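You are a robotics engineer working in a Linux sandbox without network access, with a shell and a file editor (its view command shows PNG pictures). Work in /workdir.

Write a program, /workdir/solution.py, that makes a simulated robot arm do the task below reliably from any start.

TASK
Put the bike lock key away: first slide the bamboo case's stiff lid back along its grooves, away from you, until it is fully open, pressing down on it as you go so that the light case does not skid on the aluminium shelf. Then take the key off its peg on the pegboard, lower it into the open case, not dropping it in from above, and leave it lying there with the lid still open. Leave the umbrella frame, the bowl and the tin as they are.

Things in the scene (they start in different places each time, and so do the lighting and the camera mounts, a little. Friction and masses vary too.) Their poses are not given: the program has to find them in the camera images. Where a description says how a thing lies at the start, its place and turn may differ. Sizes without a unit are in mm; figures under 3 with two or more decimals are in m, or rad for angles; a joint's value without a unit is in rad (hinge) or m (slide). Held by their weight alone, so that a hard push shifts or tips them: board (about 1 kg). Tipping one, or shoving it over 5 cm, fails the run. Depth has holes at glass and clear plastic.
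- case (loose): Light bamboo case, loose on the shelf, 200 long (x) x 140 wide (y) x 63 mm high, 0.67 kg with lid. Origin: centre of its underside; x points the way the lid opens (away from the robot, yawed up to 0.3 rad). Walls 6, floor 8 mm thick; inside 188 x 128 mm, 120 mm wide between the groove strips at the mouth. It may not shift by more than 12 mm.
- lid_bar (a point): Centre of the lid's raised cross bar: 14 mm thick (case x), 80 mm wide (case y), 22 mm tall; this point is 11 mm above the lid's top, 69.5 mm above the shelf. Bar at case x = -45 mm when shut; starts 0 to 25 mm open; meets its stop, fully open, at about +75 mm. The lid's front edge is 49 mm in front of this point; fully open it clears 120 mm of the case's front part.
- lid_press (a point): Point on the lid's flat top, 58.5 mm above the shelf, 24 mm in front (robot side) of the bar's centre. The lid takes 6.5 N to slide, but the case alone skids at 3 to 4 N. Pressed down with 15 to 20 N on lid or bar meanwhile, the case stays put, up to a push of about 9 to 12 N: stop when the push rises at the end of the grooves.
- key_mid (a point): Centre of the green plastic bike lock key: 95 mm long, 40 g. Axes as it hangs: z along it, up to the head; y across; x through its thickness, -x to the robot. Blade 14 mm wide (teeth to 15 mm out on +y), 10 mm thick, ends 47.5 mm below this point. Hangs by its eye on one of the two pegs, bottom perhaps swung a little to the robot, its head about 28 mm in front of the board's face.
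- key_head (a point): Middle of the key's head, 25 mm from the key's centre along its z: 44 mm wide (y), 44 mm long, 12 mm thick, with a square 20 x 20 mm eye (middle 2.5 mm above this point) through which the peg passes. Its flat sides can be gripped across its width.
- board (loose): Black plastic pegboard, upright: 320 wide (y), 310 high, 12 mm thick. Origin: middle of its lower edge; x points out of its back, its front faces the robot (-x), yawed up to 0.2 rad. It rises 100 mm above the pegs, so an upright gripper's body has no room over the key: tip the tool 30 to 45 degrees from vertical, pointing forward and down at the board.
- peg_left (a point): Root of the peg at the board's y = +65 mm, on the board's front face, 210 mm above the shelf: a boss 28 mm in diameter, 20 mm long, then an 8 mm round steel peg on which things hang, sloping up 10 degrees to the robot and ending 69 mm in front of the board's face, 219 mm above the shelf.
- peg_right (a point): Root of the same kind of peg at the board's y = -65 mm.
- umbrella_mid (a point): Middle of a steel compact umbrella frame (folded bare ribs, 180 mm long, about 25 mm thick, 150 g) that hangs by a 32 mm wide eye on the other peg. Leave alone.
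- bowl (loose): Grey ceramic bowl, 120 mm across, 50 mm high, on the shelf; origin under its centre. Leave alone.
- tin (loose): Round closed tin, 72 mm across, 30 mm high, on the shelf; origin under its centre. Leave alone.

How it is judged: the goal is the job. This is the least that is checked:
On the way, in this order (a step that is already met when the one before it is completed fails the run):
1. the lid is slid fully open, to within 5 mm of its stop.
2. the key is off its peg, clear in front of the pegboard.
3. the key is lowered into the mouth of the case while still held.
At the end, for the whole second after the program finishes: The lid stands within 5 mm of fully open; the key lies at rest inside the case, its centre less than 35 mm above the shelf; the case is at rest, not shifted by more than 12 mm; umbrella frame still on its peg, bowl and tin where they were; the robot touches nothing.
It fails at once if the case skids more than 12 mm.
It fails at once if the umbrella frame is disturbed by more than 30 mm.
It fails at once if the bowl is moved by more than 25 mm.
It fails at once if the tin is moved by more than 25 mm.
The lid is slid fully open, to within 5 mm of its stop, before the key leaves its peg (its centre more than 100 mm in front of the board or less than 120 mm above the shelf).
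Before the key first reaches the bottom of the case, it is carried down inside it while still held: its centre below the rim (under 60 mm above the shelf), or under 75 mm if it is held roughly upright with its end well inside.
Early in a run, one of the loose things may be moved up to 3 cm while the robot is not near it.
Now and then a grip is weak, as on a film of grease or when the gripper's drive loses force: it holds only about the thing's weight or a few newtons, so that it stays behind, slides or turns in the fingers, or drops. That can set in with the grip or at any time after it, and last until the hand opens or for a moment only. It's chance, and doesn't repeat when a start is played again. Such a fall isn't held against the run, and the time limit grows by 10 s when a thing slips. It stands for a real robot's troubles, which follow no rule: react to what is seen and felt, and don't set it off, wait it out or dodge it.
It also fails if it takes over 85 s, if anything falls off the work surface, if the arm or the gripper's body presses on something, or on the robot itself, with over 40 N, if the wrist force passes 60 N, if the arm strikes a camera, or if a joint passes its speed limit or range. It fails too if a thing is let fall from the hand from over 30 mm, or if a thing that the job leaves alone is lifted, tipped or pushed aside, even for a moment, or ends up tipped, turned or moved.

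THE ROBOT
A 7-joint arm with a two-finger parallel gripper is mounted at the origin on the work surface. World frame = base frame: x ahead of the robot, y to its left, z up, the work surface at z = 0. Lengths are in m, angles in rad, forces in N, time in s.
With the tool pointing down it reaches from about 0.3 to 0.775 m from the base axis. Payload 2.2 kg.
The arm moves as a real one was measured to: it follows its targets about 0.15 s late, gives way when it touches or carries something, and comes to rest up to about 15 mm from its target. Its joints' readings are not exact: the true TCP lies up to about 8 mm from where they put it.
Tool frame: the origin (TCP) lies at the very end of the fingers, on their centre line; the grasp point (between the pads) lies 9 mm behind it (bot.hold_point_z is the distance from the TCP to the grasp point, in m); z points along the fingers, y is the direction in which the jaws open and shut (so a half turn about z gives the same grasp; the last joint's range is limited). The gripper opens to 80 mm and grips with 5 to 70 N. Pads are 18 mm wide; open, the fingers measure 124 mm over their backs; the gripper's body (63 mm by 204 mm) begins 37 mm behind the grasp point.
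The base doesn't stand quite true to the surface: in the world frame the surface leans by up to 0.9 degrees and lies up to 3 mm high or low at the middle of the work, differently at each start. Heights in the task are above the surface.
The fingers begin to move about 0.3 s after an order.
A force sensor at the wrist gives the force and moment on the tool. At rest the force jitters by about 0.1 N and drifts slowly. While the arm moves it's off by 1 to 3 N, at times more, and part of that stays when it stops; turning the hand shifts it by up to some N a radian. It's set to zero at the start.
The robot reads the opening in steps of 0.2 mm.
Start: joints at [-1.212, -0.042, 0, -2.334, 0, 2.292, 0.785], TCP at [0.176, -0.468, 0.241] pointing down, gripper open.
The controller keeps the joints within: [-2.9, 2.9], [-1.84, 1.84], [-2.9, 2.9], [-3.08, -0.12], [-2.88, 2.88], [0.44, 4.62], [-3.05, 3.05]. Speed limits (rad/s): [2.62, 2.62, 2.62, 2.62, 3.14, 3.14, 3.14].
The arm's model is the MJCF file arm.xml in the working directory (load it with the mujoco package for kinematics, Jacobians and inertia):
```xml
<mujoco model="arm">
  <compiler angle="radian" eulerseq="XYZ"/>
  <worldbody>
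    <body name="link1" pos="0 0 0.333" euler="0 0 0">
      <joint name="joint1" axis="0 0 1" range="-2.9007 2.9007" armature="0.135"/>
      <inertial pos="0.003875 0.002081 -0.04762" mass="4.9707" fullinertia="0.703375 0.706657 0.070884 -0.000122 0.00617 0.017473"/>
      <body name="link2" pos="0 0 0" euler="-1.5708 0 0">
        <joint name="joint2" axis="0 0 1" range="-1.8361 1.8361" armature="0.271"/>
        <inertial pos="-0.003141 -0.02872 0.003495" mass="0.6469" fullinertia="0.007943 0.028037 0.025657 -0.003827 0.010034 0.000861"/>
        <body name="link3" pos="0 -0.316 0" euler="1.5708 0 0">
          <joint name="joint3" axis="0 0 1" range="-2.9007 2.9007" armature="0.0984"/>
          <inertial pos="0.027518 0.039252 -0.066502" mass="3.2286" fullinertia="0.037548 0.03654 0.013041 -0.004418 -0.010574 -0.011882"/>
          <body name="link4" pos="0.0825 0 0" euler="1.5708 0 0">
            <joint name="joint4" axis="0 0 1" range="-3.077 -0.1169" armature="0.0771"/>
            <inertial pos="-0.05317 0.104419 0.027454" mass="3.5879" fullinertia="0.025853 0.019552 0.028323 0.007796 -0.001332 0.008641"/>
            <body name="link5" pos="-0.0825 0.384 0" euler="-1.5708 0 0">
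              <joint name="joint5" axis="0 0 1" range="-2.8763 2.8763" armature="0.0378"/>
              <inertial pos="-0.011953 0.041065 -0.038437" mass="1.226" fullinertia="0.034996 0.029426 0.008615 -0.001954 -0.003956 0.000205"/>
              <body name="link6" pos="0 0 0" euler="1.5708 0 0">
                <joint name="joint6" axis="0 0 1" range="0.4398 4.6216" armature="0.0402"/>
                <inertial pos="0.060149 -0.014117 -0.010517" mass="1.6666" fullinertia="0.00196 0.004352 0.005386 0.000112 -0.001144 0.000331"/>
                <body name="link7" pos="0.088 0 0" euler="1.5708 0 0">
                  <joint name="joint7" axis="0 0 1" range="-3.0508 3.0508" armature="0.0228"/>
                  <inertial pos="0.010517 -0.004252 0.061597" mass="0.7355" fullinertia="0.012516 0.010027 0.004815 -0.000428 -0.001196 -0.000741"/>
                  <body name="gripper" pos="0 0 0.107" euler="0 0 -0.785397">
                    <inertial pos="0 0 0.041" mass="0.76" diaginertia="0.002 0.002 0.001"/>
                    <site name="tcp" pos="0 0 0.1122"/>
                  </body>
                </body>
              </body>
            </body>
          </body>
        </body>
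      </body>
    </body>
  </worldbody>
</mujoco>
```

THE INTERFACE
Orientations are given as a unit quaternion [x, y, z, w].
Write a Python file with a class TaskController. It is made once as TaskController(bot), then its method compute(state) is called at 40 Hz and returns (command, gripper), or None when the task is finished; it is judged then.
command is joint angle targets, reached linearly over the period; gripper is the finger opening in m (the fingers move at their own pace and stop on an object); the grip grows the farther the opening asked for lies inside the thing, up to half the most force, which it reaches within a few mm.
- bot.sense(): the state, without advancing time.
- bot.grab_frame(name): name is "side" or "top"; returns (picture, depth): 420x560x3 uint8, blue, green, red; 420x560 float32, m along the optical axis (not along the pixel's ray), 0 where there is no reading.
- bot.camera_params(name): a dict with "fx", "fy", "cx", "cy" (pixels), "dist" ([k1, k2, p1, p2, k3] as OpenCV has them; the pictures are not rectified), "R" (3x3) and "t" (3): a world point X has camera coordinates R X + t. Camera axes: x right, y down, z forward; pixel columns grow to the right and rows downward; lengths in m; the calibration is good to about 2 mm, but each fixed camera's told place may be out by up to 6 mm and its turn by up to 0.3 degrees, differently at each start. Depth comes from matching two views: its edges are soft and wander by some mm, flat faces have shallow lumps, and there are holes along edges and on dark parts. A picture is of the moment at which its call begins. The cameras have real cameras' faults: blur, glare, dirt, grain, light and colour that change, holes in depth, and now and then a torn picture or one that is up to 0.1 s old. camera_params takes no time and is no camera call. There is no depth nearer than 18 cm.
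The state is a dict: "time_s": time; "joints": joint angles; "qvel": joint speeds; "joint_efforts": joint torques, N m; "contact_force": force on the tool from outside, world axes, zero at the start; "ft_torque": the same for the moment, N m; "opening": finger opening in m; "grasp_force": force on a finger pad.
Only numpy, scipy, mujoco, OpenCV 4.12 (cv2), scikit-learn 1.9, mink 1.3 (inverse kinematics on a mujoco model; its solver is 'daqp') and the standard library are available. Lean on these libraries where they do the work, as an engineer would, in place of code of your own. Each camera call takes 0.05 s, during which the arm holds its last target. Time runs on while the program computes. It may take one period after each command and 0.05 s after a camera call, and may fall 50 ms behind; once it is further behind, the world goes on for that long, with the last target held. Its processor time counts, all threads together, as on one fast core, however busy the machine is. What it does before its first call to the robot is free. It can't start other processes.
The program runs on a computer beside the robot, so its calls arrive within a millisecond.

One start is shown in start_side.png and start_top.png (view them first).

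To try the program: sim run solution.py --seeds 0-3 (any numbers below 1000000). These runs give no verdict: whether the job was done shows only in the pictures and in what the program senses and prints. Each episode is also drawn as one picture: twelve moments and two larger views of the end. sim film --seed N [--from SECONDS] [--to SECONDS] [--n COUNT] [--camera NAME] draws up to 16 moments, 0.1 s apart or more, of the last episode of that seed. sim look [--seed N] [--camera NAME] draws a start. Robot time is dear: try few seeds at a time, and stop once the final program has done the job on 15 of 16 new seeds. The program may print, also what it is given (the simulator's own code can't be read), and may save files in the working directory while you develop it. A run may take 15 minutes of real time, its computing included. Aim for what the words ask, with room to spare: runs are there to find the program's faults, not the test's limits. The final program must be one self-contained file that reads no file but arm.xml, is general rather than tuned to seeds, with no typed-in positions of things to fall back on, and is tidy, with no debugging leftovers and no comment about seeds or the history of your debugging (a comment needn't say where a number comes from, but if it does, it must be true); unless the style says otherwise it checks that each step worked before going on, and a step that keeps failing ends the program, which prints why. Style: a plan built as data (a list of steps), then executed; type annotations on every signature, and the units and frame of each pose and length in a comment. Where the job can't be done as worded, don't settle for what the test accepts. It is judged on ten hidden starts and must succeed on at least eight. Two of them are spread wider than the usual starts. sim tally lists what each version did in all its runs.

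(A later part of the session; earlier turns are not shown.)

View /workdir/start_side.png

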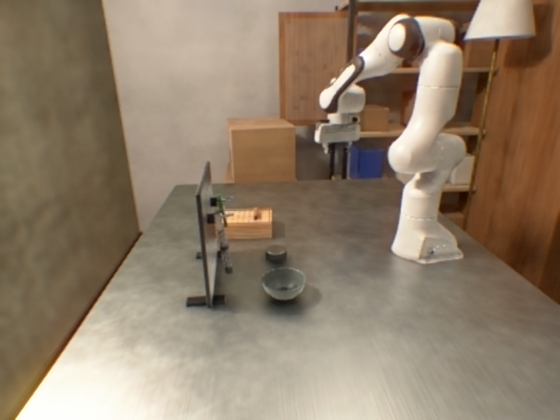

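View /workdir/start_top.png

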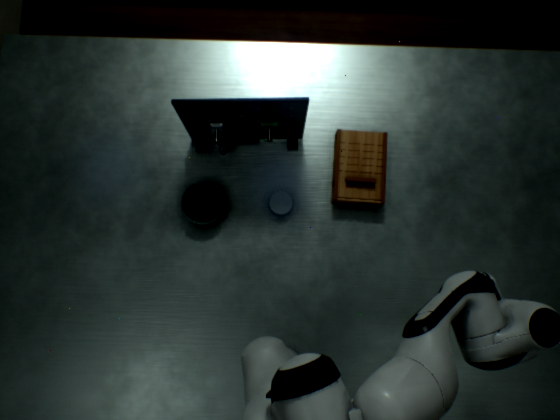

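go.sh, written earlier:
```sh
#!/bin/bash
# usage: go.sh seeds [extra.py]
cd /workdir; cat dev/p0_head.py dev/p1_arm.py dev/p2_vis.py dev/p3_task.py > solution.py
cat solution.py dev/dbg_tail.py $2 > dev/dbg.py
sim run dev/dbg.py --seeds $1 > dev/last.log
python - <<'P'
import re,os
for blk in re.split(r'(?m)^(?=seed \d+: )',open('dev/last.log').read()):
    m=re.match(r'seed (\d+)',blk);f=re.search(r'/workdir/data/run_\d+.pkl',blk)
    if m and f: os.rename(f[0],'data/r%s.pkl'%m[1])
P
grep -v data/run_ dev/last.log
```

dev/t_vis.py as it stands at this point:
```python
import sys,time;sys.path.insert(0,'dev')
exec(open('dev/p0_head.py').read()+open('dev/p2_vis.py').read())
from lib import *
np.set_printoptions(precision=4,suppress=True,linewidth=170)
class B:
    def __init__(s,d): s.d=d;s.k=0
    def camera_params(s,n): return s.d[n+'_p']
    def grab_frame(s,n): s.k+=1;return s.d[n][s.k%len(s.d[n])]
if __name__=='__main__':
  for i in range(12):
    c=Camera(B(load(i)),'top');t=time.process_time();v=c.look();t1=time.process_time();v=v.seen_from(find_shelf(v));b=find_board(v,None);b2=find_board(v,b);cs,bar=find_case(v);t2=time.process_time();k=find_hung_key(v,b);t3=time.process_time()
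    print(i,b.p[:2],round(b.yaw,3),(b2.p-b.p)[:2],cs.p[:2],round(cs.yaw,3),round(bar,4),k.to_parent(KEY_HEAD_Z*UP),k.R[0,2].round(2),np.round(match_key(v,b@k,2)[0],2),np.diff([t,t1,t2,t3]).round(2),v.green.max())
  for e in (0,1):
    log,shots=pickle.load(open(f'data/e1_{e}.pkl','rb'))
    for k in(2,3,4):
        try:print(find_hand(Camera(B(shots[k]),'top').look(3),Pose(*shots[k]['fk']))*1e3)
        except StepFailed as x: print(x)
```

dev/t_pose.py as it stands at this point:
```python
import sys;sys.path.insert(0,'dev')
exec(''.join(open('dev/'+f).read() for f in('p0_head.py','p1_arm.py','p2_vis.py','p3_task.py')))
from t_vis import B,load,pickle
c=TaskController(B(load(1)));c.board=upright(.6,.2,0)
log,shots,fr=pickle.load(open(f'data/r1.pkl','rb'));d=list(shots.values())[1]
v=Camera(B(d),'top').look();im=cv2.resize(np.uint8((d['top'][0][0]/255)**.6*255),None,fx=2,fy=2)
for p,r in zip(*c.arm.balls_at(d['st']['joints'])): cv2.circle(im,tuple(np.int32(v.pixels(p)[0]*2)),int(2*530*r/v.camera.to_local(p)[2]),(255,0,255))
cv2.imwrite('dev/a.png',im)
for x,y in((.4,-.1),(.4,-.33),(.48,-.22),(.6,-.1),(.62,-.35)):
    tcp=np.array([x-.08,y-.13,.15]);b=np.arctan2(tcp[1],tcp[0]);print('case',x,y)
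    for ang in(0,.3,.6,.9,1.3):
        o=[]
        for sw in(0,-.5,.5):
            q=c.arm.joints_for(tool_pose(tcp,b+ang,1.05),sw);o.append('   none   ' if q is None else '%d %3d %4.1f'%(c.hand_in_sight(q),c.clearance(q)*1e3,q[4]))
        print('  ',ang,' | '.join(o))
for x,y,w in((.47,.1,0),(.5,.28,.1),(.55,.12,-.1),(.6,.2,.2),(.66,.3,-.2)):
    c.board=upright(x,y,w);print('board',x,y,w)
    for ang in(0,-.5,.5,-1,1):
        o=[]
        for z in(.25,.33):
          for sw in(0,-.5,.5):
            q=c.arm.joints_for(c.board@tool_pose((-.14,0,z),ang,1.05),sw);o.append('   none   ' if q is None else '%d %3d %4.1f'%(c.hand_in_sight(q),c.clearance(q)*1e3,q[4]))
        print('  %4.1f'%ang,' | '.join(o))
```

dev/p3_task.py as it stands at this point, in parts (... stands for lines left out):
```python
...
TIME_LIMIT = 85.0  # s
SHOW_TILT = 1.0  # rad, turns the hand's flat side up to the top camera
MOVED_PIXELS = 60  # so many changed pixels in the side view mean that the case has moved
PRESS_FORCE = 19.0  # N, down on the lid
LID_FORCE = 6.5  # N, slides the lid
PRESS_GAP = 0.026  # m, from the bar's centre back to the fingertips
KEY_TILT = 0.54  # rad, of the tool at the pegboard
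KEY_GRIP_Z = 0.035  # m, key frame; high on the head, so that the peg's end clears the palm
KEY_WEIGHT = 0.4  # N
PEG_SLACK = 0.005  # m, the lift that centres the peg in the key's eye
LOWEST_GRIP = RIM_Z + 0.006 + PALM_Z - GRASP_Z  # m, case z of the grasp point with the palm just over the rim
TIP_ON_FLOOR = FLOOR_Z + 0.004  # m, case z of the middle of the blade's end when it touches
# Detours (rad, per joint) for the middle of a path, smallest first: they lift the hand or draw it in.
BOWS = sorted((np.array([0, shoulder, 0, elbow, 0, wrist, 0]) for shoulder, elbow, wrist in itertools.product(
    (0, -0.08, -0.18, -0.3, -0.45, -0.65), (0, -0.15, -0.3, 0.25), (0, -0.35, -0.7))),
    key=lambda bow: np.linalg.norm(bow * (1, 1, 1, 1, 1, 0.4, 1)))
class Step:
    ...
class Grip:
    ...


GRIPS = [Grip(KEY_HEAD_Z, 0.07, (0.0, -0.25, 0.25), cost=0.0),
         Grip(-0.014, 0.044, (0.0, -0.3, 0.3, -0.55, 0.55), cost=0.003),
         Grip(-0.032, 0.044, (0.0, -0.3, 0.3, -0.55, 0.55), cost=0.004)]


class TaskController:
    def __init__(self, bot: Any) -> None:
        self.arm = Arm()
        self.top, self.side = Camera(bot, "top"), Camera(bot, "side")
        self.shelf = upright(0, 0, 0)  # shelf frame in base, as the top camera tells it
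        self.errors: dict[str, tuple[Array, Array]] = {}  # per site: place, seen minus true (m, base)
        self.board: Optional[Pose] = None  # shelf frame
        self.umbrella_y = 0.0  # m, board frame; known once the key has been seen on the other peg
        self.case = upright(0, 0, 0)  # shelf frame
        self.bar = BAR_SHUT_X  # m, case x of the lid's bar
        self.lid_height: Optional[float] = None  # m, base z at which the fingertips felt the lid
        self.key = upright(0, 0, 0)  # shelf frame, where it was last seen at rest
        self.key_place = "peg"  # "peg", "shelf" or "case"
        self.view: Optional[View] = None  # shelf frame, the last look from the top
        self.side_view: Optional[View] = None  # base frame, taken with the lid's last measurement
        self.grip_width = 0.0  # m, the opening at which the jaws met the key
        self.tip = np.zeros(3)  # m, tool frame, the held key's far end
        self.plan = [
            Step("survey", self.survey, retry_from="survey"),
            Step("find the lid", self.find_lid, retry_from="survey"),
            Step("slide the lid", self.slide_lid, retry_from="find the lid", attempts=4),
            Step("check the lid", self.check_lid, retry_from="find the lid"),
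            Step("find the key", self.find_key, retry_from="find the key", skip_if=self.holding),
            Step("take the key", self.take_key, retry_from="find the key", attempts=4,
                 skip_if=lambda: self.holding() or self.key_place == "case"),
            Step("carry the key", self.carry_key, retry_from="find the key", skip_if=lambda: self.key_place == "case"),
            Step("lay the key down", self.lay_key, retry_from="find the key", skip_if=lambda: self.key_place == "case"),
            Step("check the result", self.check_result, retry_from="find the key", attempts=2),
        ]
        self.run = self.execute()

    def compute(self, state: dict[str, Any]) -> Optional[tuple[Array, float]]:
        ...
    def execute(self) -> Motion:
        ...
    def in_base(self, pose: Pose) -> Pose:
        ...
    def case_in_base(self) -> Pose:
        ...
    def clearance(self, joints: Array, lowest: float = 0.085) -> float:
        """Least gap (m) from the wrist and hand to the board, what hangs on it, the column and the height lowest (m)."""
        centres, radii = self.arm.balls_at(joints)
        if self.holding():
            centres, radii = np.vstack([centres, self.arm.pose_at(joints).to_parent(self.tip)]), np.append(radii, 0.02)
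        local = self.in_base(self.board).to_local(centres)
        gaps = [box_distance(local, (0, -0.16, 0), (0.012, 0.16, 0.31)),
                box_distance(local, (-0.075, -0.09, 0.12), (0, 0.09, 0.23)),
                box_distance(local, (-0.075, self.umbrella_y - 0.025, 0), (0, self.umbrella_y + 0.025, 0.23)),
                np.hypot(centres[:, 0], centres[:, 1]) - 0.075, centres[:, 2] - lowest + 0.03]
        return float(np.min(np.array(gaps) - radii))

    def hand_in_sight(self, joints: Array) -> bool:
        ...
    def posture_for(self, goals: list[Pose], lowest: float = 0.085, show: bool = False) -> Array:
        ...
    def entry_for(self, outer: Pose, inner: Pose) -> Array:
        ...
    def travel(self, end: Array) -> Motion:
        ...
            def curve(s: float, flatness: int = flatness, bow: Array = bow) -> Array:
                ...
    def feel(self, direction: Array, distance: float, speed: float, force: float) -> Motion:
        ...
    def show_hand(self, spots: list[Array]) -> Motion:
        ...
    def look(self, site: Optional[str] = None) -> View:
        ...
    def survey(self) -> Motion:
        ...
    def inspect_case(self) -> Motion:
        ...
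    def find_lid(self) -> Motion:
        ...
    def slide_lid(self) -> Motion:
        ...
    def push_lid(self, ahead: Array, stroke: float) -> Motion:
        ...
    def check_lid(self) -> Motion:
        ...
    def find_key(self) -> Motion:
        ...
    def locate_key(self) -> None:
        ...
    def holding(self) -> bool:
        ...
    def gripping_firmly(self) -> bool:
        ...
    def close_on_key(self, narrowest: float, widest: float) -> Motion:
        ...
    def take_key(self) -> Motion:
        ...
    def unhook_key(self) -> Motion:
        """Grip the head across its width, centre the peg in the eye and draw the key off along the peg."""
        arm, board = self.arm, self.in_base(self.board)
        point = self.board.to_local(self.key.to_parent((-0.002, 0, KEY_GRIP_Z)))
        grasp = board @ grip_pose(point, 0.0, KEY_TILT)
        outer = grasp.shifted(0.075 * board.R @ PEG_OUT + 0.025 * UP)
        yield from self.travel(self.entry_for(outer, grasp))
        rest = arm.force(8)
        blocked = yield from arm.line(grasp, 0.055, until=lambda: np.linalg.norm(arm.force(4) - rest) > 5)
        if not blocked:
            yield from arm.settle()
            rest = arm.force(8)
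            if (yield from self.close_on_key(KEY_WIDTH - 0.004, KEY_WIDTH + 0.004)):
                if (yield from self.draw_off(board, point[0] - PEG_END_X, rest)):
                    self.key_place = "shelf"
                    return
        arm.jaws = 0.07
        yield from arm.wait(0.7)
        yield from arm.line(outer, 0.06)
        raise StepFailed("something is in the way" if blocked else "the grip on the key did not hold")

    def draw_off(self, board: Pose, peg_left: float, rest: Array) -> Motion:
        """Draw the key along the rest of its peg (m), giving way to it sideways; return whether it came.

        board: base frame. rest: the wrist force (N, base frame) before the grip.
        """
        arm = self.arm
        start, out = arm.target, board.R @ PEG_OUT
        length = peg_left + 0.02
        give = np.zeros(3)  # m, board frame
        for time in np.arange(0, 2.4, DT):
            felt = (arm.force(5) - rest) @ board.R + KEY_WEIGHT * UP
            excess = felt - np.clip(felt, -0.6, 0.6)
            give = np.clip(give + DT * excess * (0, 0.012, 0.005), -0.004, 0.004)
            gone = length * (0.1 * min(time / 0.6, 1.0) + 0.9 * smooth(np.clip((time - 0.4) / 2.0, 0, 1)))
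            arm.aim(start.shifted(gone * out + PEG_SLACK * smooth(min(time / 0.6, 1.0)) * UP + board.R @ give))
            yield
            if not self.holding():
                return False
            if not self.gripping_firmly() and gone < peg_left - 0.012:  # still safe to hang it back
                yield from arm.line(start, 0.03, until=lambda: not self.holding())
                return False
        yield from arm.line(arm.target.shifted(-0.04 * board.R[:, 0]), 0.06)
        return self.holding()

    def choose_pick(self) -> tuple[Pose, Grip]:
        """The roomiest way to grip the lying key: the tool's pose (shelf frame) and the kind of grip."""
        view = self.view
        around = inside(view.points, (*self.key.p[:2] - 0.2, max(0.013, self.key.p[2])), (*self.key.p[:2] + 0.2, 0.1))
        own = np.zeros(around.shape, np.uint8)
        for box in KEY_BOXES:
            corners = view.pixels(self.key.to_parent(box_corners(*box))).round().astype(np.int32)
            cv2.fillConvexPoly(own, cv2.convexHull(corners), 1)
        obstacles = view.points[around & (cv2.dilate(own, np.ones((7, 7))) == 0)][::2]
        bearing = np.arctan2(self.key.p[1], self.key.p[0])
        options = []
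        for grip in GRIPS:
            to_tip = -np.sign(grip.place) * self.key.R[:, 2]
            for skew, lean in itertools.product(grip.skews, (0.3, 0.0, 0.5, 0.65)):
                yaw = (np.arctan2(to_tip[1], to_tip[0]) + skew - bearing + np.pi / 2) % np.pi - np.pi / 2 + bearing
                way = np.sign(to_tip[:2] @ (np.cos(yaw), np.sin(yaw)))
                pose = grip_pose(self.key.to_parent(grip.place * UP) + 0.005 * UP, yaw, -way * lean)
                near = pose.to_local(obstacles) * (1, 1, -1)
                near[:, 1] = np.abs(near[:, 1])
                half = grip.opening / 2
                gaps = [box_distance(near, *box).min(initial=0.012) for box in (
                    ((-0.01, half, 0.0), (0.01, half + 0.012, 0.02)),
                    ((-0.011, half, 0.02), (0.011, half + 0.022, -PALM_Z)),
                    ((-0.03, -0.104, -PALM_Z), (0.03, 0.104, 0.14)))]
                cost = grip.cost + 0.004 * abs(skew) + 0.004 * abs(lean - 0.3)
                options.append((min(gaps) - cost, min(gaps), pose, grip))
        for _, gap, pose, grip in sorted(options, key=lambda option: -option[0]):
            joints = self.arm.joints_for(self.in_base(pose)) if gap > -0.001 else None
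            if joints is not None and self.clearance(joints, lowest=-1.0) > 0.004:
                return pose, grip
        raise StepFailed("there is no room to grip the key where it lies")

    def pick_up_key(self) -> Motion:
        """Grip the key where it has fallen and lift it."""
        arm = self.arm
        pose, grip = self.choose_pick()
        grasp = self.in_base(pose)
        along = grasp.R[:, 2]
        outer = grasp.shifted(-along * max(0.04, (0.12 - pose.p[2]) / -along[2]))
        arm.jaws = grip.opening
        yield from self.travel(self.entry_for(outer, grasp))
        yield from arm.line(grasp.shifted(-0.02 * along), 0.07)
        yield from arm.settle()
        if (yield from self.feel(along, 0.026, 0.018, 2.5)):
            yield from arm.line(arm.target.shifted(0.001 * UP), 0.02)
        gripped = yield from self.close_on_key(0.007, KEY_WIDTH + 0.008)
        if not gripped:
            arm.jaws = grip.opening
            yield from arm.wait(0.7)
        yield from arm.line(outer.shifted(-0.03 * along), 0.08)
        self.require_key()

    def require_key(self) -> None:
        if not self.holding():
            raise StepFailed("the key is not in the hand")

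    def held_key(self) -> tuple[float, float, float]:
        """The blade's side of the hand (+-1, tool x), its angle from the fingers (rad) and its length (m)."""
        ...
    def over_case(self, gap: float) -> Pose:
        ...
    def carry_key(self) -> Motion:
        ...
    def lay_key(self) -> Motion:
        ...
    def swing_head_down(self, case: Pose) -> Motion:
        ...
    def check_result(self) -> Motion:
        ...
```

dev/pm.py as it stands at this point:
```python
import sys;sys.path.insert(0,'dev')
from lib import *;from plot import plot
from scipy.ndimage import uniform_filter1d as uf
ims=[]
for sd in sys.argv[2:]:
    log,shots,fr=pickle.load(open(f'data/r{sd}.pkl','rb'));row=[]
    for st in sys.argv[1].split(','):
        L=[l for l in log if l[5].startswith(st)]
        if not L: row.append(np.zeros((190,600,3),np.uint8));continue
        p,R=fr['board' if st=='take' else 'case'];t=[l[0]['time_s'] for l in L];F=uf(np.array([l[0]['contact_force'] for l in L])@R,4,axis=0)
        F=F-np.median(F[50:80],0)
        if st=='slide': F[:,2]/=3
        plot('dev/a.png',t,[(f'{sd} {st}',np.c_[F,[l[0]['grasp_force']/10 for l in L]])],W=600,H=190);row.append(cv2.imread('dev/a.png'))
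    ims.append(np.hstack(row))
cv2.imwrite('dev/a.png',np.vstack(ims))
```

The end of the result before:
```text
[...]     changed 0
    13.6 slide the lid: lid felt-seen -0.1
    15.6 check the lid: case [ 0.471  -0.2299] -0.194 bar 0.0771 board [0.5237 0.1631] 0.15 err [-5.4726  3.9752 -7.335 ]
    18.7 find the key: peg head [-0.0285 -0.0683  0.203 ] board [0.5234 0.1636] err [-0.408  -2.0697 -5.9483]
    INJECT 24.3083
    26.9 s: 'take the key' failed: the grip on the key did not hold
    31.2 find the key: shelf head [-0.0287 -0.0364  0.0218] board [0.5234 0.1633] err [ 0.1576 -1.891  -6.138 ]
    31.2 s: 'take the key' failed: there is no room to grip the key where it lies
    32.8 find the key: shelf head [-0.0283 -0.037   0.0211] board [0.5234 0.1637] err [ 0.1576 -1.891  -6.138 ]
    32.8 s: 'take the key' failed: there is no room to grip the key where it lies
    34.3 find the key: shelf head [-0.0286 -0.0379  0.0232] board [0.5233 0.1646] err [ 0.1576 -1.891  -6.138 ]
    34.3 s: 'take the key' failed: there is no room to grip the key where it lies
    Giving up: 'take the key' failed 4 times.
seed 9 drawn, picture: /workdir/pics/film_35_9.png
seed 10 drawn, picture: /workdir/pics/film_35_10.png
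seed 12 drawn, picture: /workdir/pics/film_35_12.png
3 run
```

```bash
cd /workdir; cat > dev/t_pick.py <<'E'
import sys,time;sys.path.insert(0,'dev')
src=''.join(open('dev/'+f).read() for f in('p0_head.py','p1_arm.py','p2_vis.py','p3_task.py'))
src=src.replace("            if joints is not None and self.clearance(joints, lowest=-1.0)","            DBG(self,gap,pose,grip,joints)\n            if joints is not None and self.clearance(joints, lowest=-1.0)")
exec(src)
from t_vis import B,load,pickle
np.set_printoptions(precision=3,suppress=True,linewidth=170)
def DBG(c,gap,pose,grip,j):
    global N;N+=1
    if N<int(sys.argv[1]):
        l=c.board.inverse()@pose;print('  gap %.1f'%(gap*1e3),grip.place,l.p,l.R[:,2],None if j is None else round(c.clearance(j,-1)*1e3,1),j)
ims=[]
for sd in sys.argv[2:]:
    log,shots,fr=pickle.load(open(f'data/r{sd}.pkl','rb'));S=[d for (t,n),d in shots.items() if n=='top' and d['step']=='find the key']
    b=B(dict(S[-1],side_p=load(1)['side_p']));c=TaskController(b);c.arm.sense(S[-1]['st']);c.shelf=find_shelf(c.top.look());c.board=Pose(*fr['board']);c.case=Pose(*fr['case']);v=c.look('case');c.board=find_board(v,c.board);c.umbrella_y=.065
    c.locate_key();print(sd,c.key_place,c.board.to_local(c.key.p),c.key.R[:,2]@c.board.R);N=0
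    try: c.choose_pick();print('ok',N)
    except StepFailed as e: print(e)
    k=c.key;im=np.uint8((np.mean([f[0] for f in S[-1]['top']],0)/255)**.6*255);u,w=v.pixels(k.p)[0].astype(int);row=[]
    for a in(im,cv2.applyColorMap(np.uint8(np.clip(np.nan_to_num(v.points[...,2])/.06,0,1)*255),cv2.COLORMAP_TURBO)):
        a=cv2.resize(a,None,fx=4,fy=4,interpolation=cv2.INTER_CUBIC)
        for bx in KEY_BOXES: cv2.polylines(a,[cv2.convexHull(np.int32(v.pixels(k.to_parent(box_corners(*bx)))*4+1))],True,(255,0,255))
        row.append(a[w*4-180:w*4+180,u*4-200:u*4+200])
    ims.append(np.vstack(row))
cv2.imwrite('dev/b.png',np.hstack(ims))
E
python dev/t_pick.py 22 9 10 12; python dev/pm.py take 9
```

View /workdir/dev/b.png

View /workdir/dev/a.png

```text
9 shelf [-0.053 -0.012  0.016] [ 0.547 -0.83   0.108]
  gap -19.3 0.025 [-0.036 -0.035  0.016] [ 0.355 -0.323 -0.878] None None
  gap -20.1 -0.014 [-0.061 -0.     0.011] [-0. -0. -1.] None None
  gap -25.4 0.025 [-0.037 -0.034  0.015] [ 0.219 -0.199 -0.955] None None
  gap -24.2 0.025 [-0.035 -0.036  0.017] [ 0.448 -0.407 -0.796] None None
  gap -22.4 -0.014 [-0.063  0.001  0.011] [-0.268  0.125 -0.955] None None
  gap -27.1 0.025 [-0.038 -0.035  0.015] [ 0.096 -0.279 -0.955] None None
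  gap -28.3 0.025 [-0.038 -0.035  0.015] [ 0.163 -0.247 -0.955] None None
  gap -27.4 0.025 [-0.036 -0.037  0.017] [ 0.333 -0.505 -0.796] None None
  gap -23.7 -0.032 [-0.071  0.015  0.009] [ 0.  0. -1.] None None
  gap -27.8 0.025 [-0.039 -0.033  0.015] [ 0.  0. -1.] None None
  gap -27.1 0.025 [-0.039 -0.033  0.015] [ 0.  0. -1.] None None
  gap -29.5 0.025 [-0.037 -0.036  0.016] [ 0.264 -0.4   -0.878] None None
  gap -25.4 -0.032 [-0.073  0.016  0.009] [-0.228  0.188 -0.955] None None
  gap -29.1 0.025 [-0.039 -0.033  0.015] [-0. -0. -1.] None None
  gap -29.7 0.025 [-0.038 -0.037  0.016] [ 0.157 -0.453 -0.878] None None
  gap -29.1 0.025 [-0.038 -0.038  0.017] [ 0.198 -0.572 -0.796] None None
  gap -24.5 -0.032 [-0.071  0.015  0.009] [-0. -0. -1.] None None
  gap -26.7 -0.014 [-0.061  0.004  0.012] [-0.016  0.479 -0.878] None None
  gap -29.9 -0.014 [-0.062  0.002  0.011] [-0.163  0.247 -0.955] None None
  gap -29.1 -0.032 [-0.072  0.017  0.009] [-0.163  0.247 -0.955] None None
  gap -29.4 -0.014 [-0.063  0.003  0.012] [-0.264  0.4   -0.878] None None
there is no room to grip the key where it lies
10 shelf [-0.056 -0.057  0.006] [ 0.941 -0.34   0.   ]
  gap 11.1 0.025 [-0.029 -0.065  0.003] [ 0.477 -0.046 -0.878] -30.2 [ 0.652  0.755 -0.405 -2.204 -0.171  3.352  1.505]
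  gap 10.5 0.025 [-0.027 -0.066  0.004] [ 0.602 -0.058 -0.796] -12.7 [ 0.816  0.856 -0.526 -2.235 -0.014  3.543  1.493]
  gap 12.0 -0.014 [-0.07  -0.052  0.002] [ 0. -0. -1.] -60.5 [ 0.269  0.628  0.008 -2.083  0.017  2.703  0.878]
  gap 12.0 -0.032 [-0.086 -0.046  0.002] [ 0. -0. -1.] -43.5 [ 0.288  0.602  0.009 -2.136  0.018  2.73   0.897]
  gap 5.3 0.025 [-0.03  -0.065  0.002] [ 0.294 -0.029 -0.955] -55.9 [ 0.391  0.677 -0.155 -2.134 -0.163  3.072  1.364]
  gap 8.3 -0.032 [-0.089 -0.046  0.002] [-0.289 -0.06  -0.955] -79.9 [ 0.273  0.693  0.013 -1.888  0.05   2.275  0.864]
  gap 6.6 -0.032 [-0.086 -0.046  0.002] [-0. -0. -1.] -43.5 [ 0.288  0.602  0.009 -2.136  0.018  2.73   1.447]
  gap 6.3 -0.032 [-0.086 -0.046  0.002] [-0. -0. -1.] -43.5 [ 0.288  0.602  0.009 -2.136  0.018  2.73   1.147]
  gap 3.8 -0.014 [-0.072 -0.052  0.002] [-0.295  0.014 -0.955] -79.9 [ 0.222  0.72   0.031 -1.84   0.114  2.263  1.031]
  gap 3.6 -0.014 [-0.07  -0.052  0.002] [-0. -0. -1.] -60.5 [ 0.269  0.628  0.008 -2.083  0.017  2.703  1.428]
  gap 3.8 -0.014 [-0.07  -0.052  0.002] [-0. -0. -1.] -60.5 [ 0.269  0.628  0.008 -2.083  0.017  2.703  1.128]
  gap -1.6 0.025 [-0.028 -0.067  0.004] [ 0.569 -0.206 -0.796] None None
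  gap -0.9 -0.032 [-0.089 -0.045  0.002] [-0.278  0.1   -0.955] -79.9 [ 0.197  0.675  0.06  -1.936  0.21   2.347  1.249]
  gap -4.7 0.025 [-0.029 -0.067  0.003] [ 0.451 -0.163 -0.878] None None
  gap -1.5 -0.032 [-0.089 -0.046  0.002] [-0.295  0.014 -0.955] None None
  gap -1.1 -0.032 [-0.086 -0.046  0.002] [-0. -0. -1.] None None
  gap -1.5 -0.032 [-0.091 -0.045  0.003] [-0.479  0.022 -0.878] None None
  gap -5.3 -0.014 [-0.072 -0.052  0.002] [-0.289 -0.06  -0.955] None None
  gap -9.1 0.025 [-0.033 -0.065  0.002] [-0. -0. -1.] None None
  gap -11.4 0.025 [-0.03  -0.066  0.002] [ 0.278 -0.1   -0.955] None None
  gap -14.8 0.025 [-0.028 -0.068  0.004] [ 0.501 -0.34  -0.796] None None
there is no room to grip the key where it lies
12 shelf [-0.048 -0.023  0.016] [ 0.774 -0.567  0.282]
  gap -7.8 -0.032 [-0.073 -0.005  0.003] [-0. -0. -1.] None None
  gap -15.5 0.025 [-0.026 -0.038  0.02 ] [ 0.274 -0.11  -0.955] None None
  gap -18.7 0.025 [-0.025 -0.039  0.02 ] [ 0.445 -0.179 -0.878] None None
  gap -20.4 0.025 [-0.025 -0.04   0.02 ] [ 0.387 -0.283 -0.878] None None
  gap -17.6 -0.014 [-0.059 -0.015  0.008] [-0. -0. -1.] None None
  gap -19.6 0.025 [-0.024 -0.039  0.021] [ 0.562 -0.225 -0.796] None None
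  gap -20.0 -0.014 [-0.061 -0.014  0.009] [-0.279  0.096 -0.955] None None
  gap -18.5 -0.032 [-0.073 -0.005  0.003] [-0. -0. -1.] None None
  gap -24.7 0.025 [-0.029 -0.037  0.019] [-0. -0. -1.] None None
  gap -25.5 0.025 [-0.024 -0.041  0.021] [ 0.488 -0.357 -0.796] None None
  gap -26.9 0.025 [-0.026 -0.039  0.02 ] [ 0.238 -0.175 -0.955] None None
  gap -21.4 -0.014 [-0.063 -0.015  0.009] [-0.478  0.039 -0.878] None None
  gap -24.0 -0.032 [-0.075 -0.003  0.003] [-0.238  0.175 -0.955] None None
  gap -21.8 -0.014 [-0.059 -0.015  0.008] [-0. -0. -1.] None None
  gap -23.5 -0.014 [-0.059 -0.015  0.008] [-0. -0. -1.] None None
  gap -27.6 0.025 [-0.026 -0.041  0.02 ] [ 0.305 -0.37  -0.878] None None
  gap -28.4 0.025 [-0.027 -0.039  0.02 ] [ 0.188 -0.228 -0.955] None None
  gap -27.8 0.025 [-0.029 -0.037  0.019] [-0. -0. -1.] None None
  gap -29.4 0.025 [-0.029 -0.037  0.019] [-0. -0. -1.] None None
  gap -25.5 -0.032 [-0.073 -0.005  0.003] [-0. -0. -1.] None None
  gap -25.1 -0.032 [-0.077 -0.004  0.004] [-0.453  0.156 -0.878] None None
there is no room to grip the key where it lies
```

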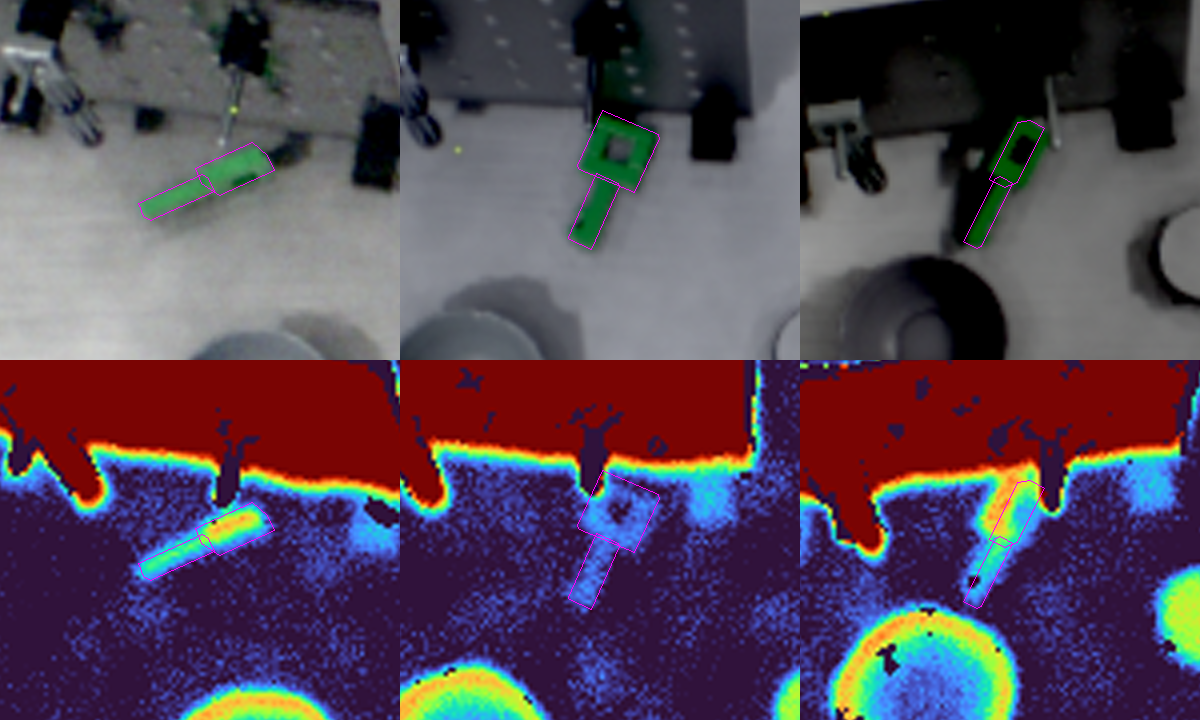

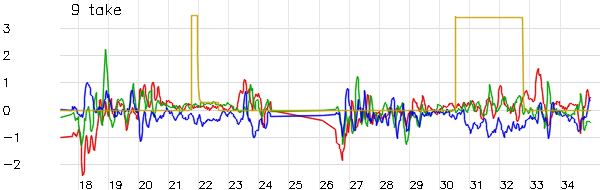

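```bash
cd /workdir; python - <<'E'
s=open('dev/p3_task.py').read()
a=s.index("    def choose_pick");b=s.index("    def pick_up_key")
s=s[:a]+'''    # -------------------------------------------------------------- a fallen key

    def things_around_key(self) -> Array:
        """Points (m, shelf frame) on the low things near the lying key, without the key's own."""
        view, (x, y, z) = self.view, self.key.p
        around = inside(view.points, (x - 0.22, y - 0.22, max(0.013, z)), (x + 0.22, y + 0.22, 0.1))
        own = np.zeros(around.shape, np.uint8)
        for box in KEY_BOXES:
            corners = view.pixels(self.key.to_parent(box_corners(*box))).round().astype(np.int32)
            cv2.fillConvexPoly(own, cv2.convexHull(corners), 1)
        own = cv2.dilate(own, np.ones((9, 9)))
        solid = cv2.erode(around.astype(np.uint8), np.ones((2, 2)))
        return view.points[(solid > 0) & (own == 0)][::3]

    def reachable(self, pose: Pose) -> bool:
        """Whether the tool can take this pose (shelf frame) without touching the board or what hangs on it."""
        joints = self.arm.joints_for(self.in_base(pose))
        return joints is not None and self.clearance(joints, lowest=-1.0) > 0.003

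    def choose_pick(self) -> Optional[tuple[Pose, Grip]]:
        """The roomiest way to grip the lying key, if any: the tool's pose (shelf frame) and the kind of grip.

        The tool leans towards the key's far end, so that this end hangs lowest under an upright hand.
        """
        things = self.things_around_key()
        bearing = np.arctan2(self.key.p[1], self.key.p[0])
        options = []
        for grip in GRIPS:
            to_tip = -np.sign(grip.place) * self.key.R[:2, 2]
            for skew, lean in itertools.product(grip.skews, (0.0, 0.2, 0.35, 0.5, 0.65)):
                yaw = (np.arctan2(to_tip[1], to_tip[0]) + skew - bearing + np.pi / 2) % np.pi - np.pi / 2 + bearing
                way = np.sign(to_tip @ (np.cos(yaw), np.sin(yaw)))
                pose = grip_pose(self.key.to_parent(grip.place * UP) + 0.005 * UP, yaw, way * lean)
                room = hand_room(pose, grip.opening, things)
                if room > 0.001:
                    options.append((grip.cost + 0.005 * abs(skew) + 0.005 * abs(lean - 0.3) - room, pose, grip))
        options.sort(key=lambda option: option[0])
        return next(((pose, grip) for _, pose, grip in options if self.reachable(pose)), None)

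    def choose_drag(self) -> tuple[Pose, Pose]:
        """Tool poses (shelf frame) between which a fingertip on the key draws it out from the board."""
        things = self.things_around_key()
        options = []
        for place, yaw, tilt, course, length in itertools.product(
                (-0.036, KEY_HEAD_Z), (0.0, -0.3, 0.3), (0.4, 0.55, 0.7), (0.0, -0.6, 0.6, -1.1, 1.1), (0.07, 0.04)):
            heading = self.board.yaw + yaw
            spot = self.key.to_parent(place * UP)
            start = tool_pose(spot + turn("z", heading) @ (0.006, 0, 0.009), heading, tilt)
            end = start.shifted(turn("z", self.board.yaw + course) @ (-length, 0, 0))
            room = min(hand_room(pose, 0.0, things) for pose in (start, end))
            if room > 0.002:
                options.append((self.board.to_local(end.p)[0] - 2 * room, start, end))
        for _, start, end in sorted(options, key=lambda option: option[0])[:60]:
            if self.reachable(start) and self.reachable(end):
                return start, end
        raise StepFailed("the key lies where the hand cannot get at it")

    def can_take_key(self) -> bool:
        return self.holding() or self.key_place != "shelf" or self.choose_pick() is not None

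    def drag_key(self) -> Motion:
        """Press a fingertip on a key that lies too close to the board to be gripped, and draw it out."""
        arm = self.arm
        start, end = (self.in_base(pose) for pose in self.choose_drag())
        outer = start.shifted(0.03 * UP - 0.1 * start.R[:, 2])
        arm.jaws, self.grip_width = 0.0, 0.0
        yield from self.travel(self.entry_for(outer, start))
        yield from arm.line(start.shifted(0.03 * UP), 0.08)
        yield from arm.settle(0.002)
        if (yield from self.feel(-UP, 0.042, 0.025, 2.5)):
            arm.stiff, arm.push = False, -DRAG_FORCE * UP
            yield from arm.line(arm.target.shifted(end.p - start.p), 0.045)
            arm.stiff, arm.push = True, np.zeros(3)
        yield from arm.line(arm.target.shifted(outer.p - start.p), 0.12)
        yield from self.inspect_case()
        self.locate_key()
        if not self.can_take_key():
            raise StepFailed("there is still no room to grip the key")

'''+s[b:]
s=s.replace("    def require_key(self)","    # -------------------------------------------------------------- into the case\n\n    def require_key(self)")
s=s.replace('''            Step("take the key"''','''            Step("make room for a grip", self.drag_key, retry_from="make room for a grip", skip_if=self.can_take_key),
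            Step("take the key"''')
s=s.replace("KEY_WEIGHT = ","DRAG_FORCE = 4.0  # N, down on a key that is dragged\nKEY_WEIGHT = ")
s=s.replace('''            if not self.holding():
                return False
''','''            if not self.holding():
                self.key_place = "peg" if gone < peg_left else "shelf"
                return False
''').replace('''        yield from arm.line(arm.target.shifted(-0.04''','''        self.key_place = "shelf"
        yield from arm.line(arm.target.shifted(-0.04''').replace('''                    self.key_place = "shelf"
                    return
''','''                    return
''')
s=s.replace('''class TaskController:''','''def hand_room(tool: Pose, opening: float, points: Array) -> float:
    """Least gap (m, at most 12 mm) between points and the hand with this opening (m); all in one frame."""
    local = tool.to_local(points)
    local[:, 1] = np.abs(local[:, 1])
    half = opening / 2
    boxes = [((-0.01, half, -0.02), (0.01, half + 0.012, 0.0)),  # tool frame: a fingertip,
             ((-0.011, half, PALM_Z), (0.011, half + 0.022, -0.02)),  # its finger,
             ((-0.023, -0.104, -0.09), (0.023, 0.104, PALM_Z)),  # the body near the palm
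             ((-0.032, -0.104, -0.15), (0.032, 0.104, -0.09))]  # and near the flange
    return min(float(box_distance(local, *box).min(initial=0.012)) for box in boxes)


class TaskController:''')
open('dev/p3_task.py','w').write(s)
s=open('dev/t_pick.py').read()
s=s.replace("    try: c.choose_pick();print('ok',N)\n","    t=time.time();r=c.choose_pick();print(time.time()-t,r and ((c.board.inverse()@r[0]).p,r[0].R[:,2]@c.board.R,r[1]))\n    try: t=time.time();a,e=c.choose_drag();print('drag',c.board.to_local([a.p,e.p]).ravel(),a.R[:,2]@c.board.R,time.time()-t)\n")
open('dev/t_pick.py','w').write(s)
E
python dev/t_pick.py 22 9 10 12
```

```text
9 shelf [-0.053 -0.012  0.016] [ 0.547 -0.83   0.108]
0.02953481674194336 None
the key lies where the hand cannot get at it
10 shelf [-0.056 -0.057  0.006] [ 0.941 -0.34   0.   ]
0.06438755989074707 (array([-0.082, -0.046,  0.003]), array([ 0.479, -0.022, -0.878]), Grip(place=-0.032, opening=0.044, skews=(0.0, -0.3, 0.3, -0.55, 0.55), cost=0.004))
drag [-0.085 -0.043  0.015 -0.155 -0.043  0.015] [ 0.372  0.115 -0.921] 0.13912534713745117
12 shelf [-0.048 -0.023  0.016] [ 0.774 -0.567  0.282]
0.02177882194519043 None
the key lies where the hand cannot get at it
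```

```bash
cd /workdir; cat >> dev/t_pick.py <<'E'
E
python - <<'E'
s=open('dev/t_pick.py').read()
s=s.replace("    k=c.key;","""    th=c.things_around_key();L=c.board.to_local(th);im=np.full((600,800,3),255,np.uint8)
    for x,y,z in L: cv2.circle(im,(int(400-y*2000),int(60-x*2000)),2,[int(q) for q in cv2.applyColorMap(np.uint8([[z*2550]]),cv2.COLORMAP_TURBO)[0,0]],-1)
    for x,y,z in c.board.to_local(c.key.to_parent([[0,0,-.047],[0,0,.047]])): cv2.circle(im,(int(400-y*2000),int(60-x*2000)),6,(255,0,255),-1)
    cv2.imwrite(f'dev/th{sd}.png',im)
    for tilt in(.4,.55,.7,.85):
      for yaw in(0,-.3,.3):
        h=c.board.yaw+yaw;p=tool_pose(c.key.to_parent(-.036*UP)+turn('z',h)@(.006,0,.009),h,tilt);j=c.arm.joints_for(c.in_base(p));print('   ',tilt,yaw,round(hand_room(p,0,th)*1e3),None if j is None else round(c.clearance(j,-1)*1e3),end='')
      print()
    k=c.key;""")
open('dev/t_pick2.py','w').write(s)
E
python dev/t_pick2.py 22 9 12; python -c "
import cv2,numpy as np;cv2.imwrite('dev/a.png',np.hstack([cv2.imread(f'dev/th{i}.png') for i in(9,12)]))"
```

View /workdir/dev/a.png

```text
9 shelf [-0.053 -0.012  0.016] [ 0.547 -0.83   0.108]
0.0430147647857666 None
the key lies where the hand cannot get at it
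    0.4 0 12 -10    0.4 -0.3 7 -21    0.4 0.3 12 -21
    0.55 0 12 -1    0.55 -0.3 12 -17    0.55 0.3 12 -6
    0.7 0 12 2    0.7 -0.3 12 -10    0.7 0.3 12 2
    0.85 0 12 2    0.85 -0.3 8 -3    0.85 0.3 12 3
12 shelf [-0.048 -0.023  0.016] [ 0.774 -0.567  0.282]
0.022396564483642578 None
the key lies where the hand cannot get at it
    0.4 0 5 -7    0.4 -0.3 3 -31    0.4 0.3 6 -17
    0.55 0 1 3    0.55 -0.3 0 -22    0.55 0.3 2 -1
    0.7 0 -4 11    0.7 -0.3 -4 -14    0.7 0.3 1 15
    0.85 0 -9 19    0.85 -0.3 -9 -6    0.85 0.3 -3 24
```

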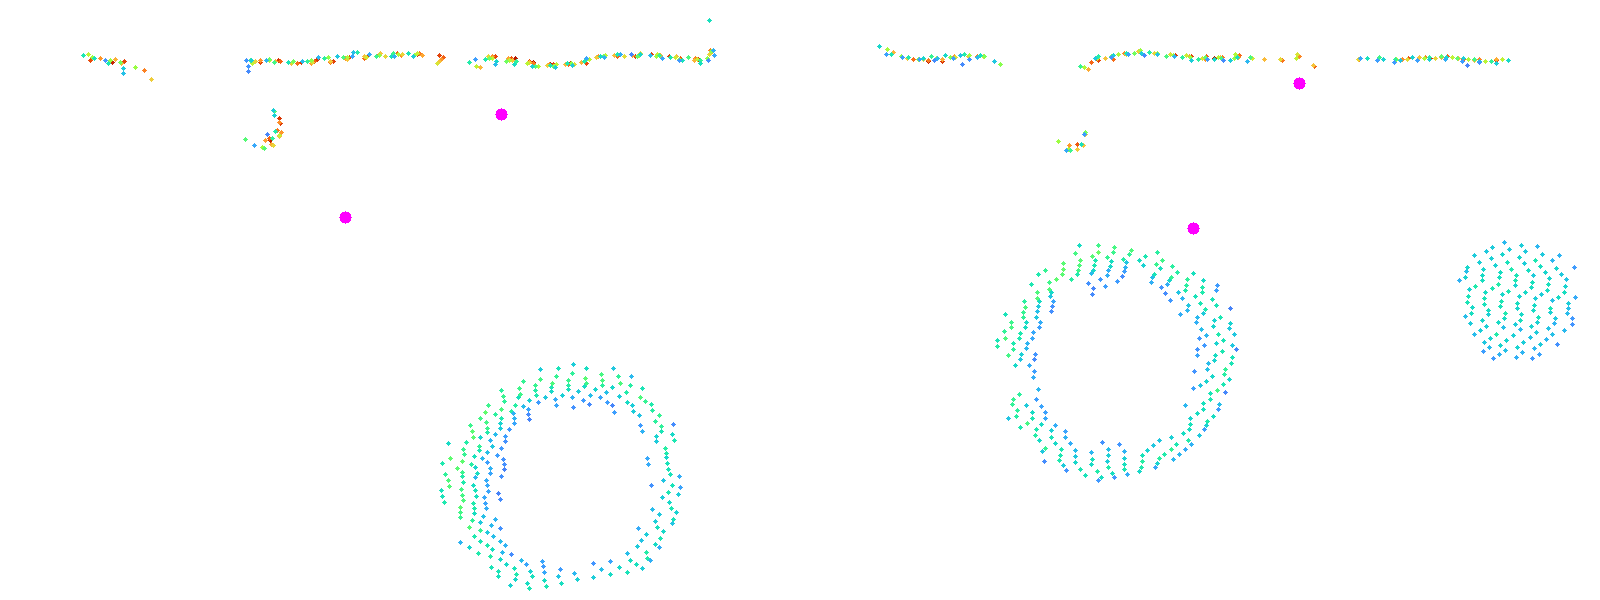

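```bash
cd /workdir; python - <<'E'
s=open('dev/p3_task.py').read()
s=s.replace("(-0.075, self.umbrella_y - 0.025, 0)","(-0.056, self.umbrella_y - 0.025, 0)")
s=s.replace("        return view.points[(solid > 0) & (own == 0)][::3]","        return view.points[(solid > 0) & (own == 0)][::3] + 0.005 * UP  # depth rounds off thin rims")
open('dev/p3_task.py','w').write(s)
E
python dev/t_pick.py 22 9 10 12; dev/go.sh 9,10,13 dev/inj_drop.py; sed 's/^_k=.*/_k=1/' dev/inj_drop.py > dev/inj_drop2.py;  dev/go.sh 14,15 dev/inj_drop2.py
```

```text
9 shelf [-0.053 -0.012  0.016] [ 0.547 -0.83   0.108]
0.06261658668518066 None
drag [-0.067  0.02   0.021 -0.125  0.059  0.021] [ 0.615  0.19  -0.765] 0.11056327819824219
10 shelf [-0.056 -0.057  0.006] [ 0.941 -0.34   0.   ]
0.03151559829711914 (array([-0.065, -0.052,  0.003]), array([ 0.479, -0.022, -0.878]), Grip(place=-0.014, opening=0.044, skews=(0.0, -0.3, 0.3, -0.55, 0.55), cost=0.003))
drag [-0.085 -0.043  0.015 -0.155 -0.043  0.015] [ 0.372  0.115 -0.921] 0.10567831993103027
12 shelf [-0.048 -0.023  0.016] [ 0.774 -0.567  0.282]
0.025342464447021484 None
the key lies where the hand cannot get at it
seed 9: ran (52.68 s, 1.51 s of it while the program computed)
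  peaks (forces smoothed over 0.04 s; joint_speed as a share of its limit): {'wrist_N': 21.72, 'joint_speed': 0.65}
  printed:
    0.0 survey: case [ 0.4869 -0.1192] 0.167 bar -0.0255 board [0.623  0.2858] -0.19 err [0. 0. 0.]
    2.5 find the lid: case [ 0.4871 -0.1188] 0.169 bar -0.0249 board [0.6235 0.2868] -0.20 err [-1.7888  2.6927 -0.488 ]
    changed 6
    12.7 slide the lid: lid felt-seen 1.1
    14.7 check the lid: case [ 0.4869 -0.1199] 0.167 bar 0.0803 board [0.6233 0.2858] -0.20 err [-2.1189  1.9197 -0.2456]
    17.6 find the key: peg head [-0.0276 -0.0623  0.203 ] board [0.6232 0.2866] err [ 3.8289 -3.1421 -3.0432]
    INJECT 23.9
    26.4 s: 'take the key' failed: the grip on the key did not hold
    29.2 find the key: shelf head [-0.0247 -0.045   0.006 ] board [0.6231 0.2841] err [ 3.8289 -3.1421 -3.0432]
    39.2 take the key: grip 0.0135 35.0
    blade 0.8600322760783646 0.5536747484317485
    41.8 carry the key: 
    touch -0.022532749551496645 0.05119852726795059 0.8679838648593388 1.2347140643681878 (1.0, 0.5536747484317485, 0.06064445462396271)
    48.9 lay the key down: 
    50.8 check the result: case [ 0.4856 -0.1198] 0.162 bar 0.0819 board [0.6235 0.2859] -0.19 err [-1.9167  2.0714 -0.7776] key [-0.0278  0.0037  0.0152]
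    50.8 s: done, the key lies in the open case.
seed 10: ran (52.49 s, 1.34 s of it while the program computed)
  peaks (forces smoothed over 0.04 s; joint_speed as a share of its limit): {'wrist_N': 22.04, 'joint_speed': 0.66}
  printed:
    0.0 survey: case [ 0.4934 -0.301 ] -0.183 bar -0.0304 board [0.6139 0.2094] -0.03 err [0. 0. 0.]
    2.4 find the lid: case [ 0.4937 -0.3006] -0.196 bar -0.0307 board [0.6134 0.2099] -0.04 err [-9.656   0.7764 -9.816 ]
    changed 0
    13.5 slide the lid: lid felt-seen 2.7
    15.6 check the lid: case [ 0.4931 -0.3023] -0.213 bar 0.0798 board [0.6134 0.2106] -0.04 err [-8.8159  1.9687 -9.5564]
    18.8 find the key: peg head [-0.0289 -0.0642  0.203 ] board [0.6136 0.2089] err [-1.4026 -4.0606 -8.896 ]
    INJECT 24.55
    27.1 s: 'take the key' failed: the grip on the key did not hold
    29.9 find the key: shelf head [-0.0366 -0.0648  0.006 ] board [0.6137 0.2092] err [-1.4026 -4.0606 -8.896 ]
    39.1 take the key: grip 0.0135 35.0
    blade 1.001355740322929 0.714920437762422
    41.7 carry the key: 
    touch -0.03147555251778995 0.04477343973044841 1.0156245348025745 1.2433180120811418 (1.0, 0.714920437762422, 0.06217815429505354)
    48.7 lay the key down: 
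    50.5 check the result: case [ 0.4933 -0.3029] -0.210 bar 0.0797 board [0.6137 0.2083] -0.03 err [-8.397   0.3151 -9.7204] key [-0.0288  0.0017  0.0114]
    50.5 s: done, the key lies in the open case.
seed 13: ran (62.72 s, 1.69 s of it while the program computed)
  peaks (forces smoothed over 0.04 s; joint_speed as a share of its limit): {'wrist_N': 22.42, 'joint_speed': 0.71}
  printed:
    0.1 survey: case [ 0.4956 -0.2155] -0.137 bar -0.0446 board [0.588  0.2575] 0.16 err [0. 0. 0.]
    2.6 find the lid: case [ 0.4957 -0.2161] -0.147 bar -0.0446 board [0.5879 0.2578] 0.16 err [-2.3387  4.8947  1.0817]
    changed 0
    13.6 slide the lid: lid felt-seen 0.5
    15.7 check the lid: case [ 0.4952 -0.2171] -0.148 bar 0.0772 board [0.588  0.2569] 0.16 err [-1.7774  4.5681  1.0187]
    18.6 find the key: peg head [-0.0242 -0.0639  0.203 ] board [0.5878 0.2574] err [ 0.0953 -1.4341  0.3255]
    INJECT 24.4167
    27.0 s: 'take the key' failed: the grip on the key did not hold
    29.4 find the key: shelf head [-0.0429 -0.0741  0.006 ] board [0.5883 0.2567] err [ 0.0953 -1.4341  0.3255]
    40.2 make room for a grip: 
    49.7 take the key: grip 0.0195 35.0
    blade 1.0479952330584152 0.8678948236636126
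    52.6 carry the key: 
    touch -0.05985252686440017 0.05224252900828897 1.0403162948241234 1.316619120347176 (1.0, 1.0479952330584152, 0.07953894891290704)
    59.0 lay the key down: 
    60.8 check the result: case [ 0.4956 -0.2172] -0.145 bar 0.0768 board [0.588  0.2578] 0.16 err [-1.763  4.384  0.147] key [-0.0458  0.0012  0.0127]
    60.8 s: done, the key lies in the open case.
seed 9 drawn, picture: /workdir/pics/film_38_9.png
seed 10 drawn, picture: /workdir/pics/film_38_10.png
seed 13 drawn, picture: /workdir/pics/film_38_13.png
3 run
seed 14: ran (32.67 s, 1.05 s of it while the program computed)
  peaks (forces smoothed over 0.04 s; joint_speed as a share of its limit): {'wrist_N': 21.9, 'joint_speed': 0.55}
  printed:
    0.0 survey: case [ 0.4854 -0.1421] 0.228 bar -0.0274 board [0.5331 0.1438] -0.01 err [0. 0. 0.]
    2.6 find the lid: case [ 0.4858 -0.1424] 0.224 bar -0.0275 board [0.5329 0.1459] -0.01 err [-8.1439  4.5565 -1.811 ]
    changed 0
    12.7 slide the lid: lid felt-seen -0.9
    14.7 check the lid: case [ 0.4852 -0.143 ] 0.221 bar 0.0780 board [0.533  0.1444] -0.01 err [-8.5505  4.3329 -2.5306]
    17.4 find the key: peg head [-0.0306 -0.0634  0.203 ] board [0.5332 0.1453] err [-6.4424 -0.8604 -2.0736]
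    24.4 take the key: grip 0.0437 35.0
    INJECT 24.9083
    26.1 s: 'carry the key' failed: the key is not in the hand
    28.1 s: 'find the key' failed: the key is not in view
    29.5 s: 'find the key' failed: the key is not in view
    30.9 s: 'find the key' failed: the key is not in view
    Giving up: 'find the key' failed 3 times.
seed 15: ran (35.36 s, 1.73 s of it while the program computed)
  peaks (forces smoothed over 0.04 s; joint_speed as a share of its limit): {'wrist_N': 22.12, 'joint_speed': 0.55}
  printed:
    0.0 survey: case [ 0.4969 -0.1345] -0.270 bar -0.0283 board [0.6059 0.1932] -0.02 err [0. 0. 0.]
    2.5 find the lid: case [ 0.4969 -0.1342] -0.275 bar -0.0276 board [0.6054 0.1927] -0.02 err [-7.7157  3.1303 -5.0264]
    changed 0
    13.5 slide the lid: lid felt-seen 0.4
    15.5 check the lid: case [ 0.4968 -0.1342] -0.269 bar 0.0808 board [0.6059 0.1934] -0.02 err [-7.5787  2.4566 -6.0814]
    18.1 find the key: peg head [-0.0236 -0.0631  0.203 ] board [0.6056 0.1928] err [-3.7571 -3.1492 -3.9063]
    25.1 take the key: grip 0.0437 35.0
    INJECT 25.5917
    26.7 s: 'carry the key' failed: the key is not in the hand
    28.8 find the key: shelf head [-0.3353 -0.252   0.006 ] board [0.6053 0.1921] err [-3.7571 -3.1492 -3.9063]
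    28.8 s: 'take the key' failed: the arm cannot reach [ 0.275 -0.053  0.002]
    30.3 find the key: shelf head [-0.3357 -0.253   0.006 ] board [0.6056 0.1932] err [-3.7571 -3.1492 -3.9063]
    30.3 s: 'take the key' failed: the arm cannot reach [ 0.275 -0.054  0.001]
    31.9 find the key: shelf head [-0.3357 -0.2529  0.006 ] board [0.606  0.1929] err [-3.7571 -3.1492 -3.9063]
    31.9 s: 'take the key' failed: the arm cannot reach [ 0.275 -0.054  0.002]
    33.5 find the key: shelf head [-0.3356 -0.2513  0.006 ] board [0.6054 0.1916] err [-3.7571 -3.1492 -3.9063]
    33.5 s: 'take the key' failed: the arm cannot reach [ 0.275 -0.054  0.002]
    Giving up: 'take the key' failed 4 times.
seed 14 drawn, picture: /workdir/pics/film_40_14.png
seed 15 drawn, picture: /workdir/pics/film_40_15.png
2 run
```

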